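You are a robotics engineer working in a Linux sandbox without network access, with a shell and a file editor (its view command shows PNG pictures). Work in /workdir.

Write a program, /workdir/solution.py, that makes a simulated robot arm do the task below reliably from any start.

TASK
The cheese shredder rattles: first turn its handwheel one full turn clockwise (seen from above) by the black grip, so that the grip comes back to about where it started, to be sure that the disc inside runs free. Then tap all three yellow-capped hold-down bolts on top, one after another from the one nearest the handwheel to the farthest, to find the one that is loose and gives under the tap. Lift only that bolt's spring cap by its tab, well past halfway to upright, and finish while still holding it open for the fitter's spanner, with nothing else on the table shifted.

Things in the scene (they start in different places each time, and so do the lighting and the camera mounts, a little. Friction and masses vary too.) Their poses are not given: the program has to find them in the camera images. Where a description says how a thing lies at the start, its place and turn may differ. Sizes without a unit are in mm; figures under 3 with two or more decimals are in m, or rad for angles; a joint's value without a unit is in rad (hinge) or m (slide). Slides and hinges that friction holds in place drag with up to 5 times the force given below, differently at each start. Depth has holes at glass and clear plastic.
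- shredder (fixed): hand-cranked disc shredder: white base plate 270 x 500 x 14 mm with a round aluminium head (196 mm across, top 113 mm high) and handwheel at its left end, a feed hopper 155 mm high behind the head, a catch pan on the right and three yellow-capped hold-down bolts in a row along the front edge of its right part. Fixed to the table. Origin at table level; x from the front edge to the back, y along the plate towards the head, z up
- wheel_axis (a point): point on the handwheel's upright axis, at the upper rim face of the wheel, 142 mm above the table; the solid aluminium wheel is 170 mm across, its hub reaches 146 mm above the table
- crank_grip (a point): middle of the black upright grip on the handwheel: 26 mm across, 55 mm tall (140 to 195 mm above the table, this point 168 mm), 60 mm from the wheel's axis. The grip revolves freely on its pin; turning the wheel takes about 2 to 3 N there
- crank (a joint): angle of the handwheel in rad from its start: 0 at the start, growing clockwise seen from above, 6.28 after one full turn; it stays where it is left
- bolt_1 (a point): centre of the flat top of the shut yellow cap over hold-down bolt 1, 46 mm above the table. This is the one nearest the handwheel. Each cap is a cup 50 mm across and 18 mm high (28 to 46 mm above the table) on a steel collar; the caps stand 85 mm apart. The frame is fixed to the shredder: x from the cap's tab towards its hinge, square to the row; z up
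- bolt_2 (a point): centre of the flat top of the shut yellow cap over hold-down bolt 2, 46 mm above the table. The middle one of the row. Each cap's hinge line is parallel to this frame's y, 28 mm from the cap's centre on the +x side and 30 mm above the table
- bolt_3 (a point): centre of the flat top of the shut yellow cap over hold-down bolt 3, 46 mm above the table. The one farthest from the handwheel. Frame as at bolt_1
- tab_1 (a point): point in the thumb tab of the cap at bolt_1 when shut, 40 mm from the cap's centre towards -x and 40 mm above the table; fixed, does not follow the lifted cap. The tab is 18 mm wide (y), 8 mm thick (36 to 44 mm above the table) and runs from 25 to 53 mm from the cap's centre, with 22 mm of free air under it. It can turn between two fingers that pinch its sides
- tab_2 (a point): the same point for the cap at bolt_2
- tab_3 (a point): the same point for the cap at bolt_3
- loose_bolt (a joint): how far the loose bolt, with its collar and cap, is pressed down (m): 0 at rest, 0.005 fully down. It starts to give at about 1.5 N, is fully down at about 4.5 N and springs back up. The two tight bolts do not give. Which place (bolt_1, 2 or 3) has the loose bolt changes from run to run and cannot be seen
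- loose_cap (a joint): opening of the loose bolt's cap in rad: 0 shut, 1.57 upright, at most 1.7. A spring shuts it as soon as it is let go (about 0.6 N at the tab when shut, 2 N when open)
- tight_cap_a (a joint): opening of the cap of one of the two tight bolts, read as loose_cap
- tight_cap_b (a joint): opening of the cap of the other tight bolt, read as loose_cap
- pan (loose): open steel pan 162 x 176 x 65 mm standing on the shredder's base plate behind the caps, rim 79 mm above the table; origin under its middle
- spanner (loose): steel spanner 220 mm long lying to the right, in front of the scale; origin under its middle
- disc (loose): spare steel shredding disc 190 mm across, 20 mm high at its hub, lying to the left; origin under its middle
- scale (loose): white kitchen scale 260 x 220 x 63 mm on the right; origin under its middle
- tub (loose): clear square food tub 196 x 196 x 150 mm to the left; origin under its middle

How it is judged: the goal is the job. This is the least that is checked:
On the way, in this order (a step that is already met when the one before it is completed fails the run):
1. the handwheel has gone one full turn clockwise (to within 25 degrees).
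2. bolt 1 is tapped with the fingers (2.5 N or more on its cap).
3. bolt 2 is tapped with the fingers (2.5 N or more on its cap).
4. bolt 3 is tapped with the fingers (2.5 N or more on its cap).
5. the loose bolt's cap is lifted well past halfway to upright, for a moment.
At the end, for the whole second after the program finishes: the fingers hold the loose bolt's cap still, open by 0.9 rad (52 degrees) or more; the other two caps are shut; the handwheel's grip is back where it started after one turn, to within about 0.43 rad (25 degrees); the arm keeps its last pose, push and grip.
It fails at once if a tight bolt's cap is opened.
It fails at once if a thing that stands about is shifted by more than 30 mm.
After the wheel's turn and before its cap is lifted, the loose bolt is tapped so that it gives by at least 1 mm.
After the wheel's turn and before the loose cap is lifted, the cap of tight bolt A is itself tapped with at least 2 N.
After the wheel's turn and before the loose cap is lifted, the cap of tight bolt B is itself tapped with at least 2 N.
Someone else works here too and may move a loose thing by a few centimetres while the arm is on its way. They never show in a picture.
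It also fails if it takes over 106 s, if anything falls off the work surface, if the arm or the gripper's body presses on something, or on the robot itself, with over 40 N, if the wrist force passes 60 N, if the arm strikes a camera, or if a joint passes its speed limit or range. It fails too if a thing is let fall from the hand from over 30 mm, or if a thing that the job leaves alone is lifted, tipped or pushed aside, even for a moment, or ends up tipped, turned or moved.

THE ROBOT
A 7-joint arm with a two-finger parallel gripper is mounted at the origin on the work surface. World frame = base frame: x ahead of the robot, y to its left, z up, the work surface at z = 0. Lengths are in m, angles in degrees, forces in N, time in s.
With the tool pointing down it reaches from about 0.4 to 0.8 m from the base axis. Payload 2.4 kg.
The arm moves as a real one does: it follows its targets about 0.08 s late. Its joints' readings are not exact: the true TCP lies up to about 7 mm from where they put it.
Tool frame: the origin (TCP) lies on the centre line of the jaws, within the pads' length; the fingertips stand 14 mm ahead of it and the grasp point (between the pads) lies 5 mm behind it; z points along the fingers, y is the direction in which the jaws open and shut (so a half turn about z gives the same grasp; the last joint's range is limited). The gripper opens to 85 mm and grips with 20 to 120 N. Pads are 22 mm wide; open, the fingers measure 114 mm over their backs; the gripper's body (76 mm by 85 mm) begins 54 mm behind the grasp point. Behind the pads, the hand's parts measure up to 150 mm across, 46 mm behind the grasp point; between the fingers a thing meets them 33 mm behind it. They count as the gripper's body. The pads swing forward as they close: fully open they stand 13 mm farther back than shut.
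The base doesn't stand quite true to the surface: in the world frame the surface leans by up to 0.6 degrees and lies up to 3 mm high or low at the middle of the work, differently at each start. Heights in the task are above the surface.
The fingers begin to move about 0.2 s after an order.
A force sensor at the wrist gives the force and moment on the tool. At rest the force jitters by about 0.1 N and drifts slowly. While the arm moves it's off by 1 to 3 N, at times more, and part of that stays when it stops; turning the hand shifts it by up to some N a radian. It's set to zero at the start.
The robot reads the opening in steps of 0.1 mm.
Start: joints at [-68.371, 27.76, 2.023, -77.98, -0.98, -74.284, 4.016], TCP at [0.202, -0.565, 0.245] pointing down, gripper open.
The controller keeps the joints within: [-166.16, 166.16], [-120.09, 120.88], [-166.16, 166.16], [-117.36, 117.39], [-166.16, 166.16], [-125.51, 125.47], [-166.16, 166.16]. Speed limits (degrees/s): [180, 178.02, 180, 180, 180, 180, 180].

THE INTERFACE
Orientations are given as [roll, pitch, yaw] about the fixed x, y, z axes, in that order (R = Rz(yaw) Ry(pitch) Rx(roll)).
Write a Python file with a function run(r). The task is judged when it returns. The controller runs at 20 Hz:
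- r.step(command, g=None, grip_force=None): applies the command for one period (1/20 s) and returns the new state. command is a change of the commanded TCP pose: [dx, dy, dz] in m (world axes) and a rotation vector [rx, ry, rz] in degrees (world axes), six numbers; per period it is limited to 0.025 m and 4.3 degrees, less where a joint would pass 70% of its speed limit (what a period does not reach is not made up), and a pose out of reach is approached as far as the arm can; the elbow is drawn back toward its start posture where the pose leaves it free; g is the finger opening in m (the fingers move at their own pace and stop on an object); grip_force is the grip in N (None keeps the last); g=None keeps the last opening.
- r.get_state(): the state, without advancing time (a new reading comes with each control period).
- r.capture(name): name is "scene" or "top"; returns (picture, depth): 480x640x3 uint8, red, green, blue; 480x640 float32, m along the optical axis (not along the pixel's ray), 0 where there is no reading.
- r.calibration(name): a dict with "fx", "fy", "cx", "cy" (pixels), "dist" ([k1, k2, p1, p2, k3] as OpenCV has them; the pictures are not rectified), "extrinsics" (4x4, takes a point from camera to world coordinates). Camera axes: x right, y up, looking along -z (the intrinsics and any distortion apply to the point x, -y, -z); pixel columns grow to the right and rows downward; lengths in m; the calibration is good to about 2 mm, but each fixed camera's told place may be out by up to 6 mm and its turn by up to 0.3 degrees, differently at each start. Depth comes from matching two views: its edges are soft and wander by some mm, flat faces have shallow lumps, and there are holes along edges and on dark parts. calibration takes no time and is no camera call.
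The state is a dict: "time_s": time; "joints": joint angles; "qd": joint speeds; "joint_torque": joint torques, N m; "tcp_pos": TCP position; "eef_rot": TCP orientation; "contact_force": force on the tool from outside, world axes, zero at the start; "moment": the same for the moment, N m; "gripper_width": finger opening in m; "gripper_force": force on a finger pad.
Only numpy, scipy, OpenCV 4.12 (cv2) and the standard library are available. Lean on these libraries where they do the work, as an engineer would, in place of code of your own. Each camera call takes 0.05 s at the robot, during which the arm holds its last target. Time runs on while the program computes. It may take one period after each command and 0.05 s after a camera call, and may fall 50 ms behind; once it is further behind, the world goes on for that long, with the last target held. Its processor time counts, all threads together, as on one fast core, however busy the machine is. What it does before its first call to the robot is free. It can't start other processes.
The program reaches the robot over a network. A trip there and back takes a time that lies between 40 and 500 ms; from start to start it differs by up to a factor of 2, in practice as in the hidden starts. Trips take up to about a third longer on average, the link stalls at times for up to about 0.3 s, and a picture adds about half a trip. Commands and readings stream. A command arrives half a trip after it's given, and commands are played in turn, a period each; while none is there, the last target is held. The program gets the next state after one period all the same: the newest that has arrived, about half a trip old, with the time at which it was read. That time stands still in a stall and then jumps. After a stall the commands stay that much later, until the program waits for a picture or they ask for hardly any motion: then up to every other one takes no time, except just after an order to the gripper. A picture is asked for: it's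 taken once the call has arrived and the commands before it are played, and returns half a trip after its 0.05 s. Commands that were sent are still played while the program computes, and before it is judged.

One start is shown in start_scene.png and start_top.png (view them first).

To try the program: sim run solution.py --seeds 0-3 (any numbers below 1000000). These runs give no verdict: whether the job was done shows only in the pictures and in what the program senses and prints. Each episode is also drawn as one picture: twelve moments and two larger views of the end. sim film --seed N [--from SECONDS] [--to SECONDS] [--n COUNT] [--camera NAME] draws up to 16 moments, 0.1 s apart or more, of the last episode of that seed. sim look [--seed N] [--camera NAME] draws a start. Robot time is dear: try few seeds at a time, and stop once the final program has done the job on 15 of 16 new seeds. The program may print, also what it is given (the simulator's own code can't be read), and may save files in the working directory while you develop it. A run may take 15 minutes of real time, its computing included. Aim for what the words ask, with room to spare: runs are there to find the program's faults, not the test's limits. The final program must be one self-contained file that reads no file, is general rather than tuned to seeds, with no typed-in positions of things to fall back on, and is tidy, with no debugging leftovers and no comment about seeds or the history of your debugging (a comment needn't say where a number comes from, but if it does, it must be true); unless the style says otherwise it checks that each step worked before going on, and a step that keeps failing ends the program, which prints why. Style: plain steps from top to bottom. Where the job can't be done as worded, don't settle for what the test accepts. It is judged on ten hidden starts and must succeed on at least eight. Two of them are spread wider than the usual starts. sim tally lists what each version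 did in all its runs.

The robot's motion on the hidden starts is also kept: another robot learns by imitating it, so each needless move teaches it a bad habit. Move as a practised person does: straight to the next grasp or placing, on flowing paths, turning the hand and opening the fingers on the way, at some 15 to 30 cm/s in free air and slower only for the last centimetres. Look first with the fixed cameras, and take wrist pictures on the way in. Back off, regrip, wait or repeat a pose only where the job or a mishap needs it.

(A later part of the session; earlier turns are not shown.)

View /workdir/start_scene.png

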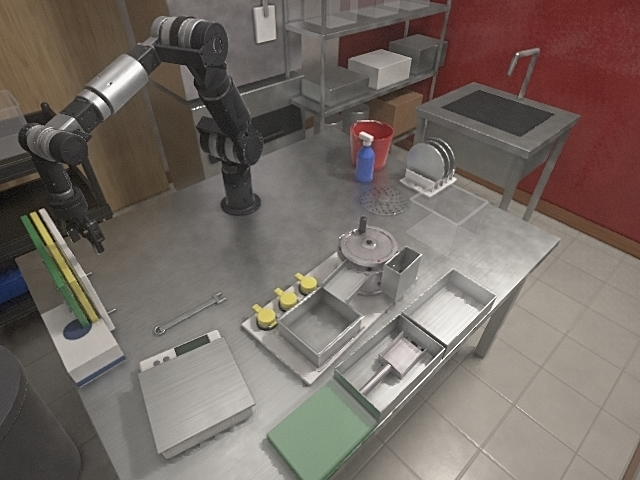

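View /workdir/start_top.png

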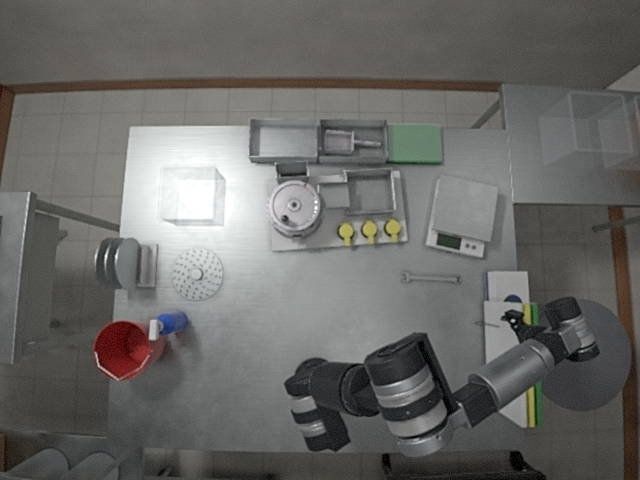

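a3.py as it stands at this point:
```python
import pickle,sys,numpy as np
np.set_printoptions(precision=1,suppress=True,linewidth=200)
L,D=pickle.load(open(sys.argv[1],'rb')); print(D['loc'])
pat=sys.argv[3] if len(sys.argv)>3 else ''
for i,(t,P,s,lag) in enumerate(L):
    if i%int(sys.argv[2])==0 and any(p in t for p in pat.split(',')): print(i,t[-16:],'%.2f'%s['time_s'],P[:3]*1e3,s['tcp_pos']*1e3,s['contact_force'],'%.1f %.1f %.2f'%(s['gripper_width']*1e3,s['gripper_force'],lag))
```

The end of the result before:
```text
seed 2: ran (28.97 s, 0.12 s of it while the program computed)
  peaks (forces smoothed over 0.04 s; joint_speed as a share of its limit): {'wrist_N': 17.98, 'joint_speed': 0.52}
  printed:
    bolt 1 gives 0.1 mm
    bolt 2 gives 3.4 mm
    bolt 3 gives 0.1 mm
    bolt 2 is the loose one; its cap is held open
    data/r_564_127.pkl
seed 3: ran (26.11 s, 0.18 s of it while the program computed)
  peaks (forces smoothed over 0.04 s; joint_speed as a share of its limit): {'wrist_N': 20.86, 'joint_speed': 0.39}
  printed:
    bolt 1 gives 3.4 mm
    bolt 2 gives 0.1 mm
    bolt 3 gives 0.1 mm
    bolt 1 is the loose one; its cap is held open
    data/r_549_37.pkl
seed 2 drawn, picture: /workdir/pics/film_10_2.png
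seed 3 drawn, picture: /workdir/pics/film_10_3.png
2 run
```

View /workdir/pics/film_10_3.png

```bash
cd /workdir; python3 a3.py data/r_549_37.pkl 2
```

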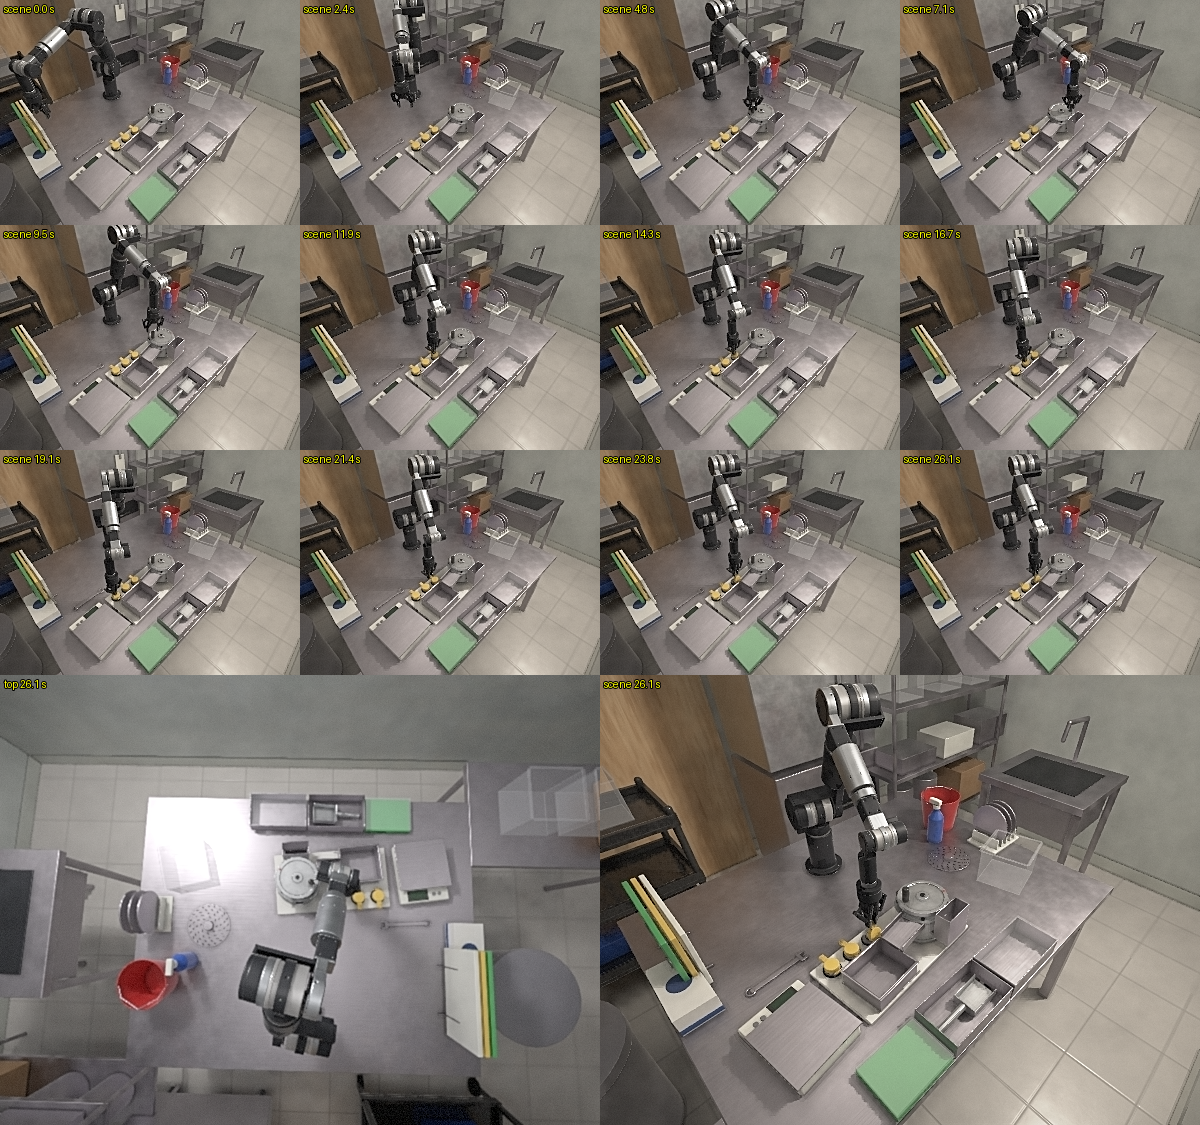

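```text
{'axis': array([0.5, 0. ]), 'grip_angle': np.float64(4.223696789826278), 'caps': array([[ 0.5, -0.1],
       [ 0.5, -0.2],
       [ 0.5, -0.3]]), 'heading': np.float64(0.10267565936522212), 'lean': np.float64(0.0), 'loose': np.int64(0), 'ground': np.float64(-0.0037212603476430312)}
0 take_grip/move 0.78 [ 204.  -561.4  245. ] [ 202.2 -564.5  244.9] [-0.1  0.1 -0. ] 85.4 0.0 0.60
2 take_grip/move 0.88 [ 208.4 -554.   245.1] [ 202.2 -564.5  244.9] [-0.1 -0.  -0.1] 85.4 0.0 0.60
4 take_grip/move 0.98 [ 217.4 -538.9  245.5] [ 202.6 -563.8  245.1] [-0.4 -0.5 -0.1] 85.4 0.0 0.60
6 take_grip/move 1.07 [ 230.4 -517.1  246. ] [ 205.2 -559.8  245.3] [-0.2 -0.4 -0.5] 85.4 0.0 0.60
8 take_grip/move 1.18 [ 244.7 -493.2  246.5] [ 212.5 -547.   245.3] [-0.3 -1.2 -0.5] 75.5 0.0 0.45
10 take_grip/move 1.27 [ 258.9 -469.3  247. ] [ 221.5 -531.6  245.7] [-0.5 -0.6 -0. ] 64.7 0.0 0.37
12 take_grip/move 1.38 [ 273.2 -445.4  247.5] [ 236.9 -505.   246.7] [-0.8 -0.3  0.4] 64.0 0.0 0.34
14 take_grip/move 1.48 [ 287.4 -421.4  248.1] [ 248.9 -484.3  247.6] [ 0.6 -0.2 -0.1] 64.0 0.0 0.32
16 take_grip/move 1.57 [ 301.7 -397.5  248.6] [ 263.4 -460.1  248.1] [-0.4 -0.6  0.2] 64.0 0.0 0.31
18 take_grip/move 1.66 [ 315.9 -373.6  249.1] [ 273.8 -443.   248.7] [-0.8  0.   0.2] 64.0 0.0 0.30
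20 take_grip/move 1.78 [ 330.2 -349.7  249.7] [ 289.8 -416.6  249. ] [-0.  -0.3 -0.4] 64.0 0.0 0.33
22 take_grip/move 1.87 [ 344.4 -325.8  250.2] [ 301.7 -396.3  249.3] [ 0.1 -0.5 -0.6] 64.0 0.0 0.34
24 take_grip/move 1.98 [ 358.7 -301.8  250.7] [ 318.5 -368.3  250.1] [ 0.4 -0.3  0. ] 64.0 0.0 0.34
26 take_grip/move 2.08 [ 372.9 -277.9  251.2] [ 332.7 -344.4  250.7] [-1.   0.2  0.4] 64.0 0.0 0.35
28 take_grip/move 2.17 [ 387.2 -254.   251.8] [ 344.6 -324.5  251.1] [-0.6  0.3 -0.4] 64.0 0.0 0.35
30 take_grip/move 2.27 [ 401.4 -230.1  252.3] [ 358.8 -300.6  251.6] [ 0.8  0.2 -0.3] 64.0 0.0 0.35
32 take_grip/move 2.38 [ 415.7 -206.2  252.8] [ 375.4 -272.7  252.2] [-0.8  0.6  0.8] 64.0 0.0 0.35
34 take_grip/move 2.48 [ 429.9 -182.2  253.3] [ 389.8 -248.9  252.8] [-0.5 -0.4 -0.3] 64.0 0.0 0.35
36 take_grip/move 2.58 [ 444.2 -158.3  253.9] [ 403.1 -227.1  253.3] [-0.5 -0.3 -0.8] 64.0 0.0 0.35
38 take_grip/move 2.68 [ 458.5 -134.4  254.4] [ 418.1 -201.1  253.5] [ 0.1  0.1 -1.1] 64.0 0.0 0.35
40 take_grip/move 2.78 [ 472.7 -110.5  254.9] [ 431.7 -177.   254.2] [-0.3 -0.8 -0.3] 64.0 0.0 0.35
42 take_grip/move 2.88 [487.  -86.6 255.5] [ 446.1 -153.2  254.9] [-0.5 -0.2 -0.6] 64.0 0.0 0.35
44 take_grip/move 2.98 [501.2 -62.6 255.5] [ 459.1 -131.4  255.4] [-0.2 -0.5 -0.6] 64.0 0.0 0.35
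46 take_grip/move 3.07 [513.5 -42.1 250.8] [ 472.2 -109.5  255.9] [-0.9 -0.9  0.4] 64.0 0.0 0.35
48 take_grip/move 3.17 [520.9 -29.5 241.4] [487.6 -83.7 256.5] [-0.7  0.9 -0.7] 64.0 0.0 0.35
50 take_grip/move 3.27 [524.6 -23.4 227.8] [502.1 -60.  256.1] [ 0.2  0.7 -0.1] 64.0 0.0 0.35
52 take_grip/move 3.38 [525.2 -22.4 209.8] [514.4 -38.6 250.4] [-0.3  0.3  0.2] 64.0 0.0 0.35
54 take_grip/move 3.44 [525.2 -22.4 196.2] [519.  -30.6 244.7] [-0.7  1.   0.5] 64.0 0.0 0.35
56 take_grip/move 3.57 [525.2 -22.4 187.1] [525.6 -21.9 228.5] [-0.5  0.8  0.9] 64.0 0.0 0.35
58 take_grip/move 3.68 [525.2 -22.4 180.9] [525.3 -21.7 207.7] [ 0.   0.3 -0.2] 64.0 0.0 0.35
60 take_grip/move 3.75 [525.2 -22.4 176.8] [524.6 -22.2 198.1] [-0.6  0.1 -0.5] 64.0 0.0 0.35
62 take_grip/pinch 3.88 [525.2 -22.4 175.9] [525.  -22.8 186.7] [-0.4  0.2 -0.4] 64.0 0.0 0.35
64 take_grip/pinch 3.98 [525.2 -22.4 175.9] [525.4 -23.2 181.1] [-0.3 -0.2  0.1] 64.0 0.0 0.35
66 take_grip/pinch 4.08 [525.2 -22.4 175.9] [525.3 -23.2 177.3] [-0.5 -0.  -0.3] 64.0 0.0 0.35
68 take_grip/pinch 4.18 [525.2 -22.4 175.9] [524.6 -23.  175.9] [-0.1  0.2 -0.4] 64.0 0.0 0.35
70 take_grip/pinch 4.28 [525.2 -22.4 175.9] [524.2 -22.9 175.8] [-0.2  0.  -0.2] 60.5 0.0 0.35
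72 take_grip/pinch 4.38 [525.2 -22.4 175.9] [524.8 -22.8 176.1] [-0.4 -0.1 -0.1] 44.6 0.0 0.35
74 take_grip/pinch 4.46 [525.2 -22.4 175.9] [525.8 -22.  176.5] [ 6.2 10.4  8.4] 33.4 6.2 0.35
76 take_grip/pinch 4.58 [525.2 -22.4 175.9] [528.3 -19.  177.3] [5.4 8.6 3.3] 25.1 25.9 0.48
78 turn_wheel 4.67 [525.2 -21.2 175.9] [528.3 -18.9 177.3] [5.3 7.9 2.9] 25.1 25.9 0.48
80 turn_wheel 4.77 [523.6 -18.5 175.9] [528.3 -18.9 177.3] [5.2 7.9 3.1] 25.1 25.9 0.48
82 turn_wheel 4.88 [520.  -15.2 175.8] [528.3 -18.9 177.4] [4.  7.9 4.6] 24.4 45.1 0.48
84 turn_wheel 4.97 [514.9 -10.4 175.8] [528.2 -18.7 177.4] [7.3 2.5 1.4] 24.4 44.8 0.48
86 turn_wheel 5.05 [508.8  -3.6 175.7] [528.1 -18.5 177.4] [ 8.2 -1.4  1.2] 24.4 44.7 0.48
88 turn_wheel 5.17 [503.    5.3 175.7] [523.9 -16.1 177.4] [ 7.1 -4.1  3.9] 24.4 45.0 0.48
90 turn_wheel 5.25 [498.8  15.  175.7] [519.7 -13.2 177.3] [ 6.4 -5.7  4.2] 24.4 45.0 0.46
92 turn_wheel 5.38 [496.5  25.3 175.6] [510.9  -5.2 177.3] [ 4.7 -7.2  4.9] 24.4 45.1 0.44
94 turn_wheel 5.48 [495.9  35.9 175.6] [504.5   3.4 177.2] [ 1.7 -8.1  5.5] 24.4 45.2 0.41
96 turn_wheel 5.58 [497.1  46.4 175.7] [499.8  12.8 177.2] [-1.1 -9.1  7.3] 24.4 45.5 0.38
98 turn_wheel 5.67 [500.1  56.6 175.7] [497.3  21.  177.1] [-5.8 -9.7 11.7] 24.4 45.9 0.38
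100 turn_wheel 5.78 [504.8  66.1 175.7] [495.6  33.4 177.1] [-7.  -8.8 13. ] 24.4 46.2 0.39
102 turn_wheel 5.88 [511.1  74.7 175.8] [496.3  44.2 177.2] [-9.  -6.2 12. ] 24.4 46.1 0.37
104 turn_wheel 5.97 [518.8  81.9 175.9] [498.6  53.7 177.2] [-10.8  -4.7  14. ] 24.4 46.2 0.37
106 turn_wheel 6.08 [527.7  87.7 176. ] [503.3  64.2 177.2] [-13.6  -2.6  15.5] 24.4 46.5 0.37
108 turn_wheel 6.17 [537.4  91.8 176.1] [509.2  73.  177.3] [-13.3  -1.   15.6] 24.4 46.4 0.38
110 turn_wheel 6.28 [547.8  94.2 176.2] [517.6  81.4 177.4] [-11.6   1.2  14.1] 24.4 46.2 0.38
112 turn_wheel 6.38 [558.3  94.6 176.3] [526.8  87.6 177.4] [-10.8   2.   13.3] 24.4 46.1 0.36
114 turn_wheel 6.47 [568.8  93.2 176.4] [536.1  91.6 177.5] [-9.7  2.  12.9] 24.4 46.0 0.36
116 turn_wheel 6.58 [578.9  90.  176.5] [547.6  94.3 177.6] [-9.   2.3 12.6] 24.4 45.9 0.35
118 turn_wheel 6.67 [588.3  85.  176.6] [558.2  94.9 177.7] [-8.6  0.6 12.1] 24.4 45.9 0.35
120 turn_wheel 6.76 [596.6  78.5 176.6] [566.9  93.8 177.8] [-8.3  0.5 12.1] 24.4 45.9 0.35
122 turn_wheel 6.84 [603.7  70.6 176.7] [575.2  91.6 177.8] [-9.1  0.2 11.5] 24.4 45.9 0.35
124 turn_wheel 6.98 [609.2  61.6 176.7] [588.2  85.2 177.9] [-9.8  0.3 12.6] 24.4 45.9 0.36
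126 turn_wheel 7.08 [613.1  51.7 176.8] [596.1  79.  177.9] [-10.    1.2  12.8] 24.4 46.0 0.36
128 turn_wheel 7.18 [615.2  41.3 176.8] [603.1  71.4 178. ] [-10.1   2.9  12.3] 24.4 45.9 0.35
130 turn_wheel 7.28 [615.4  30.7 176.8] [608.6  62.8 178. ] [-9.   4.3 11.6] 24.4 45.8 0.35
132 turn_wheel 7.32 [613.7  20.2 176.7] [610.1  59.7 178. ] [-9.2  4.8 11.6] 24.4 45.8 0.37
134 turn_wheel 7.47 [610.3  10.2 176.7] [614.4  45.6 178. ] [-5.7  7.5 10.3] 24.4 45.7 0.38
136 turn_wheel 7.57 [605.1   1.  176.7] [615.4  35.7 178. ] [-3.8  8.   7.3] 24.4 45.4 0.39
138 turn_wheel 7.67 [598.3  -7.2 176.6] [614.7  25.6 177.9] [-3.4  8.2 10.8] 24.4 45.7 0.39
140 turn_wheel 7.78 [590.3 -14.1 176.5] [611.6  14.1 177.9] [0.4 7.7 8.7] 24.4 45.5 0.40
142 turn_wheel 7.87 [581.1 -19.5 176.4] [607.9   6.1 177.9] [3.2 6.7 7.2] 24.4 45.3 0.40
144 turn_wheel 7.96 [571.1 -23.1 176.3] [602.5  -2.1 177.9] [5.3 5.7 5.6] 24.4 45.2 0.40
146 turn_wheel 8.07 [560.7 -24.9 176.2] [593.5 -11.2 177.8] [7.7 3.4 4. ] 24.4 45.1 0.40
148 turn_wheel 8.18 [550.1 -24.9 176.1] [583.6 -17.8 177.7] [7.9 1.1 2.9] 24.4 44.9 0.40
150 turn_wheel 8.27 [541.1 -23.4 176. ] [575.3 -21.5 177.7] [7.8 0.5 2.8] 24.4 44.8 0.40
152 turn_wheel 8.37 [534.5 -21.4 176. ] [564.6 -24.2 177.6] [7.6 0.5 3. ] 24.4 44.9 0.40
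154 turn_wheel 8.47 [530.1 -19.5 175.9] [553.2 -24.9 177.5] [ 7.7 -0.5  2.2] 24.4 44.8 0.40
156 turn_wheel 8.57 [527.7 -18.3 175.9] [544.9 -24.  177.4] [ 7.6 -1.3  0.9] 24.4 44.7 0.38
158 turn_wheel 8.66 [527.3 -18.1 175.9] [538.6 -22.5 177.4] [ 6.9 -1.9  1.1] 24.4 44.7 0.39
160 turn_wheel/wait 8.78 [527.3 -18.1 175.9] [533.2 -20.7 177.4] [ 6.3 -2.8  1.2] 24.4 44.7 0.39
162 turn_wheel/wait 8.88 [527.3 -18.1 175.9] [531.2 -19.8 177.3] [ 6.2 -3.4  1.3] 24.4 44.8 0.39
164 turn_wheel/wait 8.98 [527.3 -18.1 175.9] [530.9 -19.7 177.4] [ 6.7 -3.2  0.8] 24.4 44.7 0.39
166 p_bolts/tap/move 9.08 [527.3 -18.1 181.8] [530.  -19.3 177.2] [-1.   0.6  0. ] 29.2 0.0 0.39
168 p_bolts/tap/move 9.18 [527.3 -18.1 195.6] [528.5 -18.5 176.6] [-0.3 -0.  -0.2] 42.7 0.0 0.39
170 p_bolts/tap/move 9.28 [527.3 -18.1 216.4] [527.2 -18.3 176.6] [-0.2 -0.  -0.7] 55.7 0.0 0.39
172 p_bolts/tap/move 9.38 [526.2 -21.  233.4] [525.4 -18.4 182.4] [-1.  -0.1 -1.6] 56.0 0.0 0.39
174 p_bolts/tap/move 9.47 [522.6 -30.2 245.4] [525.9 -18.4 197. ] [-0.4 -0.6 -0.6] 56.0 0.0 0.37
176 p_bolts/tap/move 9.57 [516.1 -47.3 253.4] [526.5 -18.7 218.3] [-0.2 -0.3  1. ] 56.0 0.0 0.36
178 p_bolts/tap/move 9.68 [506.5 -72.1 256.4] [525.9 -22.2 237.1] [-0.1  0.2  0.8] 51.3 0.0 0.36
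180 p_bolts/tap/move 9.78 [496.6 -98.  256. ] [521.9 -31.8 248. ] [-0.3  1.2  0.3] 36.5 0.0 0.35
182 p_bolts/tap/move 9.88 [ 488.6 -118.8  250.4] [516.5 -48.2 255.1] [0.3 0.6 0.1] 22.8 0.0 0.35
184 p_bolts/tap/move 9.96 [ 483.2 -132.8  239.3] [509.  -69.2 258.1] [ 0.  -0.4 -0.4] 10.2 0.0 0.35
186 p_bolts/tap/move 10.07 [ 479.9 -141.6  222.2] [496.4 -99.9 257.1] [0.1 0.5 0.1] 2.0 0.0 0.35
188 p_bolts/tap/move 10.18 [ 478.6 -144.9  197.3] [ 488.3 -122.2  250.7] [-0.8 -0.6  0.1] 2.0 0.0 0.35
190 p_bolts/tap/move 10.24 [ 478.6 -145.   169.5] [ 485.3 -130.6  244.7] [-0.1 -1.3  0.5] 2.0 0.0 0.35
192 p_bolts/tap/move 10.38 [ 478.6 -145.   141.7] [ 481.1 -142.7  222.4] [-0.8  0.7  0.7] 2.0 0.0 0.36
194 p_bolts/tap/move 10.47 [ 478.6 -145.   115.6] [ 479.7 -146.4  199.4] [-1.  -0.6 -0.4] 2.0 0.0 0.36
196 p_bolts/tap/move 10.58 [ 478.6 -145.    96.7] [ 479.3 -145.6  166.2] [-0.2  0.  -0.7] 2.0 0.0 0.35
198 p_bolts/tap/move 10.68 [ 478.6 -145.    84. ] [ 479.5 -145.1  138.2] [-0.9 -0.3 -0.9] 2.0 0.0 0.35
200 p_bolts/tap/move 10.78 [ 478.6 -145.    75.5] [ 478.9 -145.   113. ] [-1.1  0.5 -1.5] 2.0 0.0 0.35
202 p_bolts/tap/move 10.88 [ 478.6 -145.    69.7] [ 478.7 -145.1   94.9] [-0.5  0.2 -1.3] 2.0 0.0 0.35
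204 p_bolts/tap/move 10.98 [ 478.6 -145.    66.5] [ 479.2 -145.3   83.2] [-0.2 -0.4 -0.6] 2.0 0.0 0.35
206 tap_bolts/tap 11.08 [ 478.6 -145.    65.2] [ 479.3 -145.2   75.3] [-0.4  0.4 -0.9] 2.0 0.0 0.35
208 tap_bolts/tap 11.18 [ 478.6 -145.    64.8] [ 479.1 -145.4   69.8] [-0.2  0.4 -0.5] 2.0 0.0 0.35
210 tap_bolts/tap 11.28 [ 478.6 -145.    64.5] [ 478.9 -145.5   67. ] [-0.5  0.  -0.6] 2.0 0.0 0.35
212 tap_bolts/tap 11.37 [ 478.6 -145.    64.1] [ 478.8 -145.4   66. ] [-0.5  0.1 -0.1] 2.0 0.0 0.35
214 tap_bolts/tap 11.47 [ 478.6 -145.    63.7] [ 478.9 -145.4   65.7] [-0.6  0.1 -0.3] 2.0 0.0 0.35
216 tap_bolts/tap 11.58 [ 478.6 -145.    63.3] [ 478.8 -145.4   65.2] [-0.7  0.1 -0.1] 2.0 0.0 0.35
218 tap_bolts/tap 11.68 [ 478.6 -145.    63. ] [ 478.7 -145.3   64.6] [-0.6 -0.1 -0.2] 2.0 0.0 0.35
220 tap_bolts/tap 11.77 [ 478.6 -145.    62.6] [ 478.6 -145.3   64.2] [-0.6 -0.2 -0.2] 2.0 0.0 0.35
222 tap_bolts/tap 11.88 [ 478.6 -145.    62.2] [ 478.4 -145.3   63.6] [-0.3  0.  -0.1] 2.0 0.0 0.35
224 tap_bolts/tap 11.97 [ 478.6 -145.    61.9] [ 478.4 -145.2   63.2] [-0.5  0.  -0.3] 2.0 0.0 0.35
226 tap_bolts/tap 12.08 [ 478.6 -145.    61.5] [ 478.3 -145.2   62.8] [-0.5  0.  -0.2] 2.0 0.0 0.35
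228 tap_bolts/tap 12.17 [ 478.6 -145.    61.1] [ 478.3 -145.2   62.4] [-0.4 -0.1 -0.2] 2.0 0.0 0.35
230 tap_bolts/tap 12.28 [ 478.6 -145.    60.7] [ 478.2 -145.2   62. ] [-0.4  0.  -0.1] 2.0 0.0 0.35
232 tap_bolts/tap 12.38 [ 478.6 -145.    60.4] [ 478.1 -145.2   61.6] [-0.4  0.  -0.1] 2.0 0.0 0.35
234 tap_bolts/tap 12.48 [ 478.6 -145.    60. ] [ 478.1 -145.2   61.2] [-0.5 -0.  -0.2] 2.0 0.0 0.35
236 tap_bolts/tap 12.58 [ 478.6 -145.    59.6] [ 478.1 -145.2   60.8] [-0.5  0.1 -0.3] 2.0 0.0 0.35
238 tap_bolts/tap 12.66 [ 478.6 -145.    59.3] [ 478.4 -145.3   60.7] [-0.4 -0.  -0.2] 2.0 0.0 0.35
240 tap_bolts/tap 12.78 [ 478.6 -145.    58.9] [ 478.5 -145.3   60.3] [-0.5 -0.1 -0.2] 2.0 0.0 0.35
242 tap_bolts/tap 12.88 [ 478.6 -145.    58.5] [ 478.6 -145.3   59.9] [-0.4  0.  -0.3] 2.0 0.0 0.35
244 tap_bolts/tap 12.97 [ 478.6 -145.    58.1] [ 478.6 -145.3   59.6] [-0.4  0.1 -0.2] 2.0 0.0 0.35
246 tap_bolts/tap 13.05 [ 478.6 -145.    57.8] [ 478.6 -145.3   59.3] [-0.4  0.  -0.2] 2.0 0.0 0.35
248 tap_bolts/tap 13.18 [ 478.6 -145.    57.4] [ 478.6 -145.3   58.8] [-0.5  0.  -0.2] 2.0 0.0 0.35
250 tap_bolts/tap 13.28 [ 478.6 -145.    57. ] [ 478.6 -145.3   58.4] [-0.5 -0.2 -0.1] 2.0 0.0 0.35
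252 tap_bolts/tap 13.38 [ 478.6 -145.    56.7] [ 478.6 -145.3   58.1] [-0.4 -0.1 -0.1] 2.0 0.0 0.35
254 tap_bolts/tap 13.47 [ 478.6 -145.    56.3] [ 478.6 -145.3   57.7] [-0.4 -0.1 -0.2] 2.0 0.0 0.35
256 tap_bolts/tap 13.57 [ 478.6 -145.    55.9] [ 478.6 -145.3   57.4] [-0.6  0.1 -0.3] 2.0 0.0 0.35
258 tap_bolts/tap 13.68 [ 478.6 -145.    55.5] [ 478.6 -145.3   57. ] [-0.4 -0.  -0.2] 2.0 0.0 0.35
260 tap_bolts/tap 13.78 [ 478.6 -145.    55.2] [ 478.6 -145.3   56.6] [-0.5 -0.1 -0. ] 2.0 0.0 0.35
262 tap_bolts/tap 13.88 [ 478.6 -145.    54.8] [ 478.6 -145.3   56.3] [-0.7 -0.   0.8] 2.0 0.6 0.35
264 tap_bolts/tap 13.98 [ 478.6 -145.    54.4] [ 478.7 -145.3   56. ] [-0.9  0.3  1.6] 2.0 0.9 0.35
266 tap_bolts/tap 14.07 [ 478.6 -145.    54.1] [ 478.7 -145.3   55.7] [-1.2  0.4  1.8] 2.0 0.9 0.35
268 tap_bolts/tap 14.17 [ 478.6 -145.    53.7] [ 478.7 -145.3   55.3] [-1.1  0.4  2. ] 2.0 1.1 0.35
270 tap_bolts/tap 14.28 [ 478.6 -145.    53.3] [ 478.7 -145.3   54.9] [-1.1  0.5  2.2] 2.0 1.2 0.35
272 tap_bolts/tap 14.34 [ 478.6 -145.    52.9] [ 478.7 -145.3   54.6] [-1.2  0.5  2.2] 2.0 1.2 0.35
274 tap_bolts/tap 14.49 [ 478.6 -145.    52.6] [ 478.7 -145.3   54.1] [-1.5  0.6  2.6] 2.0 1.4 0.35
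276 tap_bolts/tap 14.58 [ 478.6 -145.    52.2] [ 478.7 -145.3   53.8] [-1.9  0.6  2.9] 2.0 1.5 0.35
278 tap_bolts/tap 14.68 [ 478.6 -145.    51.8] [ 478.7 -145.3   53.4] [-2.3  0.8  3. ] 2.0 1.6 0.35
280 tap_bolts/tap 14.78 [ 478.6 -145.    51.5] [ 478.7 -145.3   53. ] [-2.6  0.7  3.2] 2.0 1.7 0.35
282 p_bolts/tap/move 14.88 [ 478.6 -145.    53.3] [ 478.7 -145.3   52.7] [-3.   0.9  3.5] 2.0 1.8 0.35
284 p_bolts/tap/move 14.93 [ 478.6 -145.    62.9] [ 478.8 -145.3   52.5] [-3.1  0.9  3.7] 2.0 1.9 0.35
286 p_bolts/tap/move 14.93 [ 478.8 -147.1   70.7] [ 478.8 -145.3   52.5] [-3.1  0.9  3.7] 2.0 1.9 0.35
288 p_bolts/tap/move 15.18 [ 479.9 -158.4   76. ] [ 478.7 -145.3   52.3] [-2.2  1.   3.8] 2.0 1.9 0.35
290 p_bolts/tap/move 15.26 [ 482.  -178.8   78.2] [ 478.7 -145.3   52.6] [-1.9  0.6  3.5] 2.0 1.8 0.35
292 p_bolts/tap/move 15.35 [ 484.4 -202.    78. ] [ 478.4 -145.2   55.3] [ 1.2 -0.4  0.1] 2.0 0.8 0.35
294 p_bolts/tap/move 15.47 [ 486.1 -218.    76.1] [ 478.1 -145.4   66.9] [-0.7  0.4 -0.1] 2.0 0.0 0.40
296 p_bolts/tap/move 15.58 [ 487.1 -227.8   72.1] [ 480.5 -153.    75.8] [-0.7  1.6 -0.3] 2.0 0.0 0.45
298 p_bolts/tap/move 15.67 [ 487.3 -229.5   66.1] [ 482.5 -167.5   79.5] [0.4 1.5 0.5] 2.0 0.0 0.47
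300 p_bolts/tap/move 15.77 [ 487.3 -229.5   60.9] [ 484.8 -192.    80.7] [-0.4 -0.3 -0.6] 2.0 0.0 0.49
302 p_bolts/tap/move 15.88 [ 487.3 -229.5   57.8] [ 486.1 -216.5   78.8] [-0.3 -1.1 -0.3] 2.0 0.0 0.49
304 tap_bolts/tap 15.97 [ 487.3 -229.5   57.5] [ 486.6 -227.3   75.3] [ 0.3 -1.3 -0.2] 2.0 0.0 0.49
306 tap_bolts/tap 16.06 [ 487.3 -229.5   57.3] [ 486.7 -230.9   70.4] [-1.3 -0.6 -0.7] 2.0 0.0 0.48
308 tap_bolts/tap 16.15 [ 487.3 -229.5   57. ] [ 487.9 -230.7   64.9] [-0.2  0.1 -0.3] 2.0 0.0 0.49
310 tap_bolts/tap 16.28 [ 487.3 -229.5   56.7] [ 487.5 -229.7   58.9] [-0.3 -0.1 -0.2] 2.0 0.0 0.49
312 tap_bolts/tap 16.38 [ 487.3 -229.5   56.5] [ 487.5 -229.4   57.7] [-0.4 -0.1 -0.3] 2.0 0.0 0.49
314 tap_bolts/tap 16.48 [ 487.3 -229.5   56.2] [ 487.8 -229.3   57.6] [-0.3 -0.  -0.1] 2.0 0.0 0.49
316 tap_bolts/tap 16.57 [ 487.3 -229.5   55.9] [ 487.9 -229.4   57.5] [-0.4 -0.  -0.1] 2.0 0.0 0.49
318 tap_bolts/tap 16.68 [ 487.3 -229.5   55.7] [ 487.7 -229.5   57.1] [-0.6 -0.1 -0.1] 2.0 0.0 0.49
320 tap_bolts/tap 16.77 [ 487.3 -229.5   55.4] [ 487.5 -229.7   56.7] [-0.4 -0.1 -0.3] 2.0 0.0 0.49
322 tap_bolts/tap 16.88 [ 487.3 -229.5   55.1] [ 487.4 -229.8   56.3] [-0.5  0.1 -0.4] 2.0 0.0 0.49
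324 tap_bolts/tap 16.98 [ 487.3 -229.5   54.9] [ 487.4 -229.8   56. ] [-0.6  0.3  1.1] 2.0 0.6 0.49
326 tap_bolts/tap 17.08 [ 487.3 -229.5   54.6] [ 487.4 -229.8   55.9] [-1.3  0.9  3.3] 2.0 1.7 0.49
328 p_bolts/tap/move 17.16 [ 487.3 -229.5   56.4] [ 487.4 -229.9   55.9] [-1.8  1.3  5.3] 2.0 2.7 0.49
330 p_bolts/tap/move 17.28 [ 487.3 -229.5   65.4] [ 487.3 -229.9   55.8] [-2.4  1.7  8.2] 2.0 4.2 0.49
332 p_bolts/tap/move 17.37 [ 487.6 -232.3   71.9] [ 487.3 -229.9   55.7] [-2.8  2.   9.9] 2.0 5.0 0.49
334 p_bolts/tap/move 17.48 [ 488.8 -244.5   76.3] [ 486.9 -229.6   56.7] [-0.1 -0.2 -1.3] 2.0 0.0 0.49
336 p_bolts/tap/move 17.58 [ 490.9 -265.2   78. ] [ 485.6 -229.1   64.6] [-0.8  0.7 -0.4] 2.0 0.0 0.45
338 p_bolts/tap/move 17.68 [ 493.3 -287.7   77.7] [ 487.6 -234.2   73. ] [0.1 0.9 0.6] 2.0 0.0 0.40
340 p_bolts/tap/move 17.76 [ 494.9 -303.2   75.7] [ 489.3 -244.    77.5] [0.3 0.9 0.3] 2.0 0.0 0.37
342 p_bolts/tap/move 17.88 [ 495.8 -312.5   71.6] [ 492.5 -271.    80.2] [-1.   0.1 -0.4] 2.0 0.0 0.36
344 p_bolts/tap/move 17.98 [ 496.  -314.1   65.7] [ 494.3 -293.5   79.1] [-0.  -1.  -0.2] 2.0 0.0 0.36
346 p_bolts/tap/move 18.06 [ 496.  -314.1   60.6] [ 494.9 -305.3   77. ] [-0.5 -0.5 -0.1] 2.0 0.0 0.33
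348 p_bolts/tap/move 18.17 [ 496.  -314.1   57.5] [ 495.2 -314.4   72. ] [-0.2 -1.4  0. ] 2.0 0.0 0.34
350 tap_bolts/tap 18.28 [ 496.  -314.1   57.2] [ 496.2 -315.4   65.2] [ 0.2  0.2 -0.2] 2.0 0.0 0.34
352 tap_bolts/tap 18.36 [ 496.  -314.1   56.8] [ 496.3 -314.9   61.5] [-0.3  0.4 -0.2] 2.0 0.0 0.35
354 tap_bolts/tap 18.48 [ 496.  -314.1   56.4] [ 495.9 -314.3   57.9] [-0.4  0.2 -0.4] 2.0 0.0 0.35
356 tap_bolts/tap 18.57 [ 496.  -314.1   56. ] [ 496.2 -314.3   57.6] [-0.2  0.  -0. ] 2.0 0.0 0.35
358 tap_bolts/tap 18.64 [ 496.  -314.1   55.7] [ 496.5 -314.2   57.6] [-0.4 -0.  -0.1] 2.0 0.0 0.35
360 tap_bolts/tap 18.77 [ 496.  -314.1   55.3] [ 496.7 -313.9   57.2] [-0.5  0.1 -0.1] 2.0 0.0 0.35
362 tap_bolts/tap 18.88 [ 496.  -314.1   54.9] [ 496.6 -313.8   56.6] [-0.4  0.2 -0.2] 2.0 0.0 0.35
364 tap_bolts/tap 18.98 [ 496.  -314.1   54.5] [ 496.4 -314.    56. ] [-0.4  0.1 -0. ] 2.0 0.0 0.35
366 tap_bolts/tap 19.07 [ 496.  -314.1   54.2] [ 496.3 -314.1   55.7] [-0.6  0.8  2.7] 2.0 1.5 0.35
368 take_tab/move 19.18 [ 496.  -314.1   56. ] [ 496.3 -314.1   55.6] [-1.4  1.7  5.2] 2.0 2.6 0.35
370 take_tab/move 19.27 [ 496.  -314.1   65.3] [ 496.2 -314.2   55.5] [-2.   2.6  8.5] 2.0 4.2 0.35
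372 take_tab/move 19.38 [ 495.3 -312.    72. ] [ 496.2 -314.2   55.5] [-2.5  3.  10.4] 2.0 5.2 0.35
374 take_tab/move 19.47 [ 491.5 -301.    76.9] [ 496.1 -314.    56.1] [-0.   0.  -1.1] 2.0 0.0 0.35
376 take_tab/move 19.54 [ 484.9 -281.6   79.5] [ 494.3 -313.3   60.4] [-0.1  0.1 -0.8] 2.0 0.0 0.35
378 take_tab/move 19.68 [ 476.1 -255.8   80.3] [ 495.2 -311.6   73.1] [ 0.5 -0.8  0.6] 21.5 0.0 0.35
380 take_tab/move 19.75 [ 467.1 -229.3   80.3] [ 492.9 -304.4   77. ] [ 0.1 -1.4  0.7] 31.5 0.0 0.35
382 take_tab/move 19.86 [ 458.1 -202.8   80.3] [ 485.4 -283.6   79.9] [ 0.3 -1.  -0. ] 41.9 0.0 0.35
384 take_tab/move 19.98 [ 449.4 -177.4   78.7] [ 474.2 -250.9   81. ] [-1.  -0.2  0.6] 42.0 0.0 0.35
386 take_tab/move 20.07 [ 443.2 -159.1   74.2] [ 465.9 -226.    81.1] [-0.4  0.3 -0.6] 42.0 0.0 0.35
388 take_tab/move 20.18 [ 440.2 -150.2   67. ] [ 456.3 -197.2   81. ] [-0.2 -0.5 -1. ] 42.0 0.0 0.35
390 take_tab/move 20.28 [ 439.8 -148.9   57.8] [ 448.2 -172.8   79.1] [-0.9  0.7 -0.3] 42.0 0.0 0.35
392 take_tab/move 20.38 [ 439.8 -148.9   50.2] [ 443.1 -157.    74.8] [-1.   0.6  0. ] 42.0 0.0 0.35
394 take_tab/move 20.48 [ 439.8 -148.9   45.1] [ 440.9 -149.1   67.1] [-0.7  0.6  0.7] 42.0 0.0 0.35
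396 take_tab/move 20.58 [ 439.8 -148.9   42.3] [ 440.8 -149.2   57.4] [-0.2  0.  -0.1] 42.0 0.0 0.35
398 take_tab/pinch 20.68 [ 439.8 -148.9   42.3] [ 440.1 -149.3   48.9] [-0.8 -0.4 -0.5] 42.0 0.0 0.35
400 take_tab/pinch 20.77 [ 439.8 -148.9   42.3] [ 439.7 -149.4   44.3] [-0.6 -0.2 -0.6] 42.0 0.0 0.35
402 take_tab/pinch 20.88 [ 439.8 -148.9   42.3] [ 439.5 -149.8   42.1] [-0.3  0.2 -0.4] 42.0 0.0 0.35
404 take_tab/pinch 20.98 [ 439.8 -148.9   42.3] [ 439.4 -150.    42.2] [-0.2  0.1 -0.1] 42.0 0.0 0.35
406 take_tab/pinch 21.07 [ 439.8 -148.9   42.3] [ 439.3 -149.9   42.2] [-0.4  0.1 -0.2] 31.2 0.0 0.35
408 take_tab/pinch 21.18 [ 439.8 -148.9   42.3] [ 439.1 -148.7   42.1] [-2.   9.   0.8] 17.3 25.1 0.35
410 lift_cap 21.27 [ 439.8 -148.9   42.6] [ 439.1 -148.5   42.2] [-2.3  3.4  1.4] 17.3 25.0 0.35
412 lift_cap 21.38 [ 440.1 -148.7   44.8] [ 439.  -148.5   42.3] [-1.4  3.6  1.5] 17.3 25.0 0.35
414 lift_cap 21.48 [ 440.9 -148.4   48.8] [ 439.  -148.6   42.3] [-1.1  4.6  1.5] 17.3 25.0 0.35
416 lift_cap 21.58 [ 442.5 -148.1   54.3] [ 439.1 -148.6   42.6] [-1.7  4.7 -0.2] 17.3 24.9 0.35
418 lift_cap 21.68 [ 444.9 -147.9   60.9] [ 439.4 -148.5   44.7] [-0.5  4.  -4.9] 17.3 24.3 0.35
420 lift_cap 21.78 [ 448.5 -147.5   68. ] [ 440.3 -148.2   49.3] [-1.3  3.8 -5.4] 17.3 24.3 0.35
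422 lift_cap 21.86 [ 453.2 -147.    75.1] [ 441.6 -148.    53.9] [-1.6  3.6 -5.1] 17.3 24.3 0.35
424 lift_cap 21.97 [ 458.9 -146.4   81.9] [ 444.4 -147.8   61.4] [-2.9  4.3 -4.9] 17.3 24.3 0.35
426 lift_cap 22.08 [ 465.4 -145.8   88. ] [ 448.9 -147.4   70. ] [-3.3  4.4 -4.8] 17.3 24.4 0.35
428 lift_cap 22.17 [ 472.3 -145.    93. ] [ 453.  -147.1   76.1] [-3.1  5.  -5.4] 17.3 24.3 0.35
430 lift_cap 22.27 [ 479.3 -144.3   96.8] [ 459.1 -146.8   83.4] [-3.1  6.8 -5.2] 17.3 24.2 0.35
432 lift_cap 22.38 [ 485.7 -143.7   99.6] [ 465.7 -146.1   89.6] [-3.1  7.  -5.9] 17.3 24.0 0.35
434 lift_cap 22.48 [ 491.1 -143.1  101.3] [ 473.8 -145.3   95.6] [-2.9  6.  -5.9] 17.3 23.6 0.35
436 lift_cap 22.58 [ 495.1 -142.7  102.3] [ 480.5 -144.7   99.3] [-3.3  5.5 -5.5] 17.3 23.5 0.32
438 lift_cap 22.65 [ 497.2 -142.5  102.8] [ 484.5 -144.4  101. ] [-3.9  5.8 -3.9] 17.3 23.5 0.32
440 lift_cap/wait 22.78 [ 497.5 -142.4  102.8] [ 491.3 -143.8  103.4] [-4.9  6.1 -2.1] 17.3 23.7 0.33
442 lift_cap/wait 22.87 [ 497.5 -142.4  102.8] [ 494.4 -143.5  104.3] [-5.7  6.1 -1.3] 17.3 23.7 0.33
444 lift_cap/wait 22.98 [ 497.5 -142.4  102.8] [ 496.7 -143.3  104.8] [-5.3  6.1 -0.2] 17.3 23.8 0.33
446 lift_cap/wait 23.07 [ 497.5 -142.4  102.8] [ 496.8 -143.3  104.8] [-5.6  6.  -0.8] 17.3 23.8 0.33
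448 lift_cap/wait 23.18 [ 497.5 -142.4  102.8] [ 496.8 -143.3  104.8] [-5.7  5.8 -0.7] 17.3 23.8 0.33
450 lift_cap/wait 23.28 [ 497.5 -142.4  102.8] [ 496.8 -143.3  104.8] [-5.6  5.9 -0.7] 17.3 23.8 0.33
452 lift_cap/wait 23.38 [ 497.5 -142.4  102.8] [ 496.8 -143.3  104.8] [-5.6  5.9 -0.7] 17.3 23.8 0.33
454 end 23.47 [ 497.5 -142.4  102.8] [ 496.8 -143.3  104.8] [-5.6  6.  -0.7] 17.3 23.8 0.00
456 end 23.57 [ 497.5 -142.4  102.8] [ 496.8 -143.3  104.8] [-5.6  5.9 -0.7] 17.3 23.8 0.00
458 end 23.68 [ 497.5 -142.4  102.8] [ 496.8 -143.3  104.8] [-5.5  5.9 -0.8] 17.3 23.8 0.00
460 end 23.78 [ 497.5 -142.4  102.8] [ 496.8 -143.3  104.8] [-5.6  5.9 -0.8] 17.3 23.8 0.00
462 end 23.87 [ 497.5 -142.4  102.8] [ 496.8 -143.3  104.8] [-5.5  5.9 -0.6] 17.3 23.8 0.00
464 end 23.96 [ 497.5 -142.4  102.8] [ 496.8 -143.3  104.8] [-5.6  5.9 -0.7] 17.3 23.8 0.00
466 end 24.07 [ 497.5 -142.4  102.8] [ 496.8 -143.2  104.8] [-5.6  5.4 -0.7] 17.3 23.8 0.00
468 end 24.18 [ 497.5 -142.4  102.8] [ 496.8 -143.2  104.8] [-5.6  5.3 -0.6] 17.3 23.7 0.00
470 end 24.27 [ 497.5 -142.4  102.8] [ 496.8 -143.2  104.8] [-5.7  5.3 -0.6] 17.3 23.7 0.00
472 end 24.38 [ 497.5 -142.4  102.8] [ 496.8 -143.2  104.9] [-5.6  5.2 -0.6] 17.3 23.7 0.00
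```

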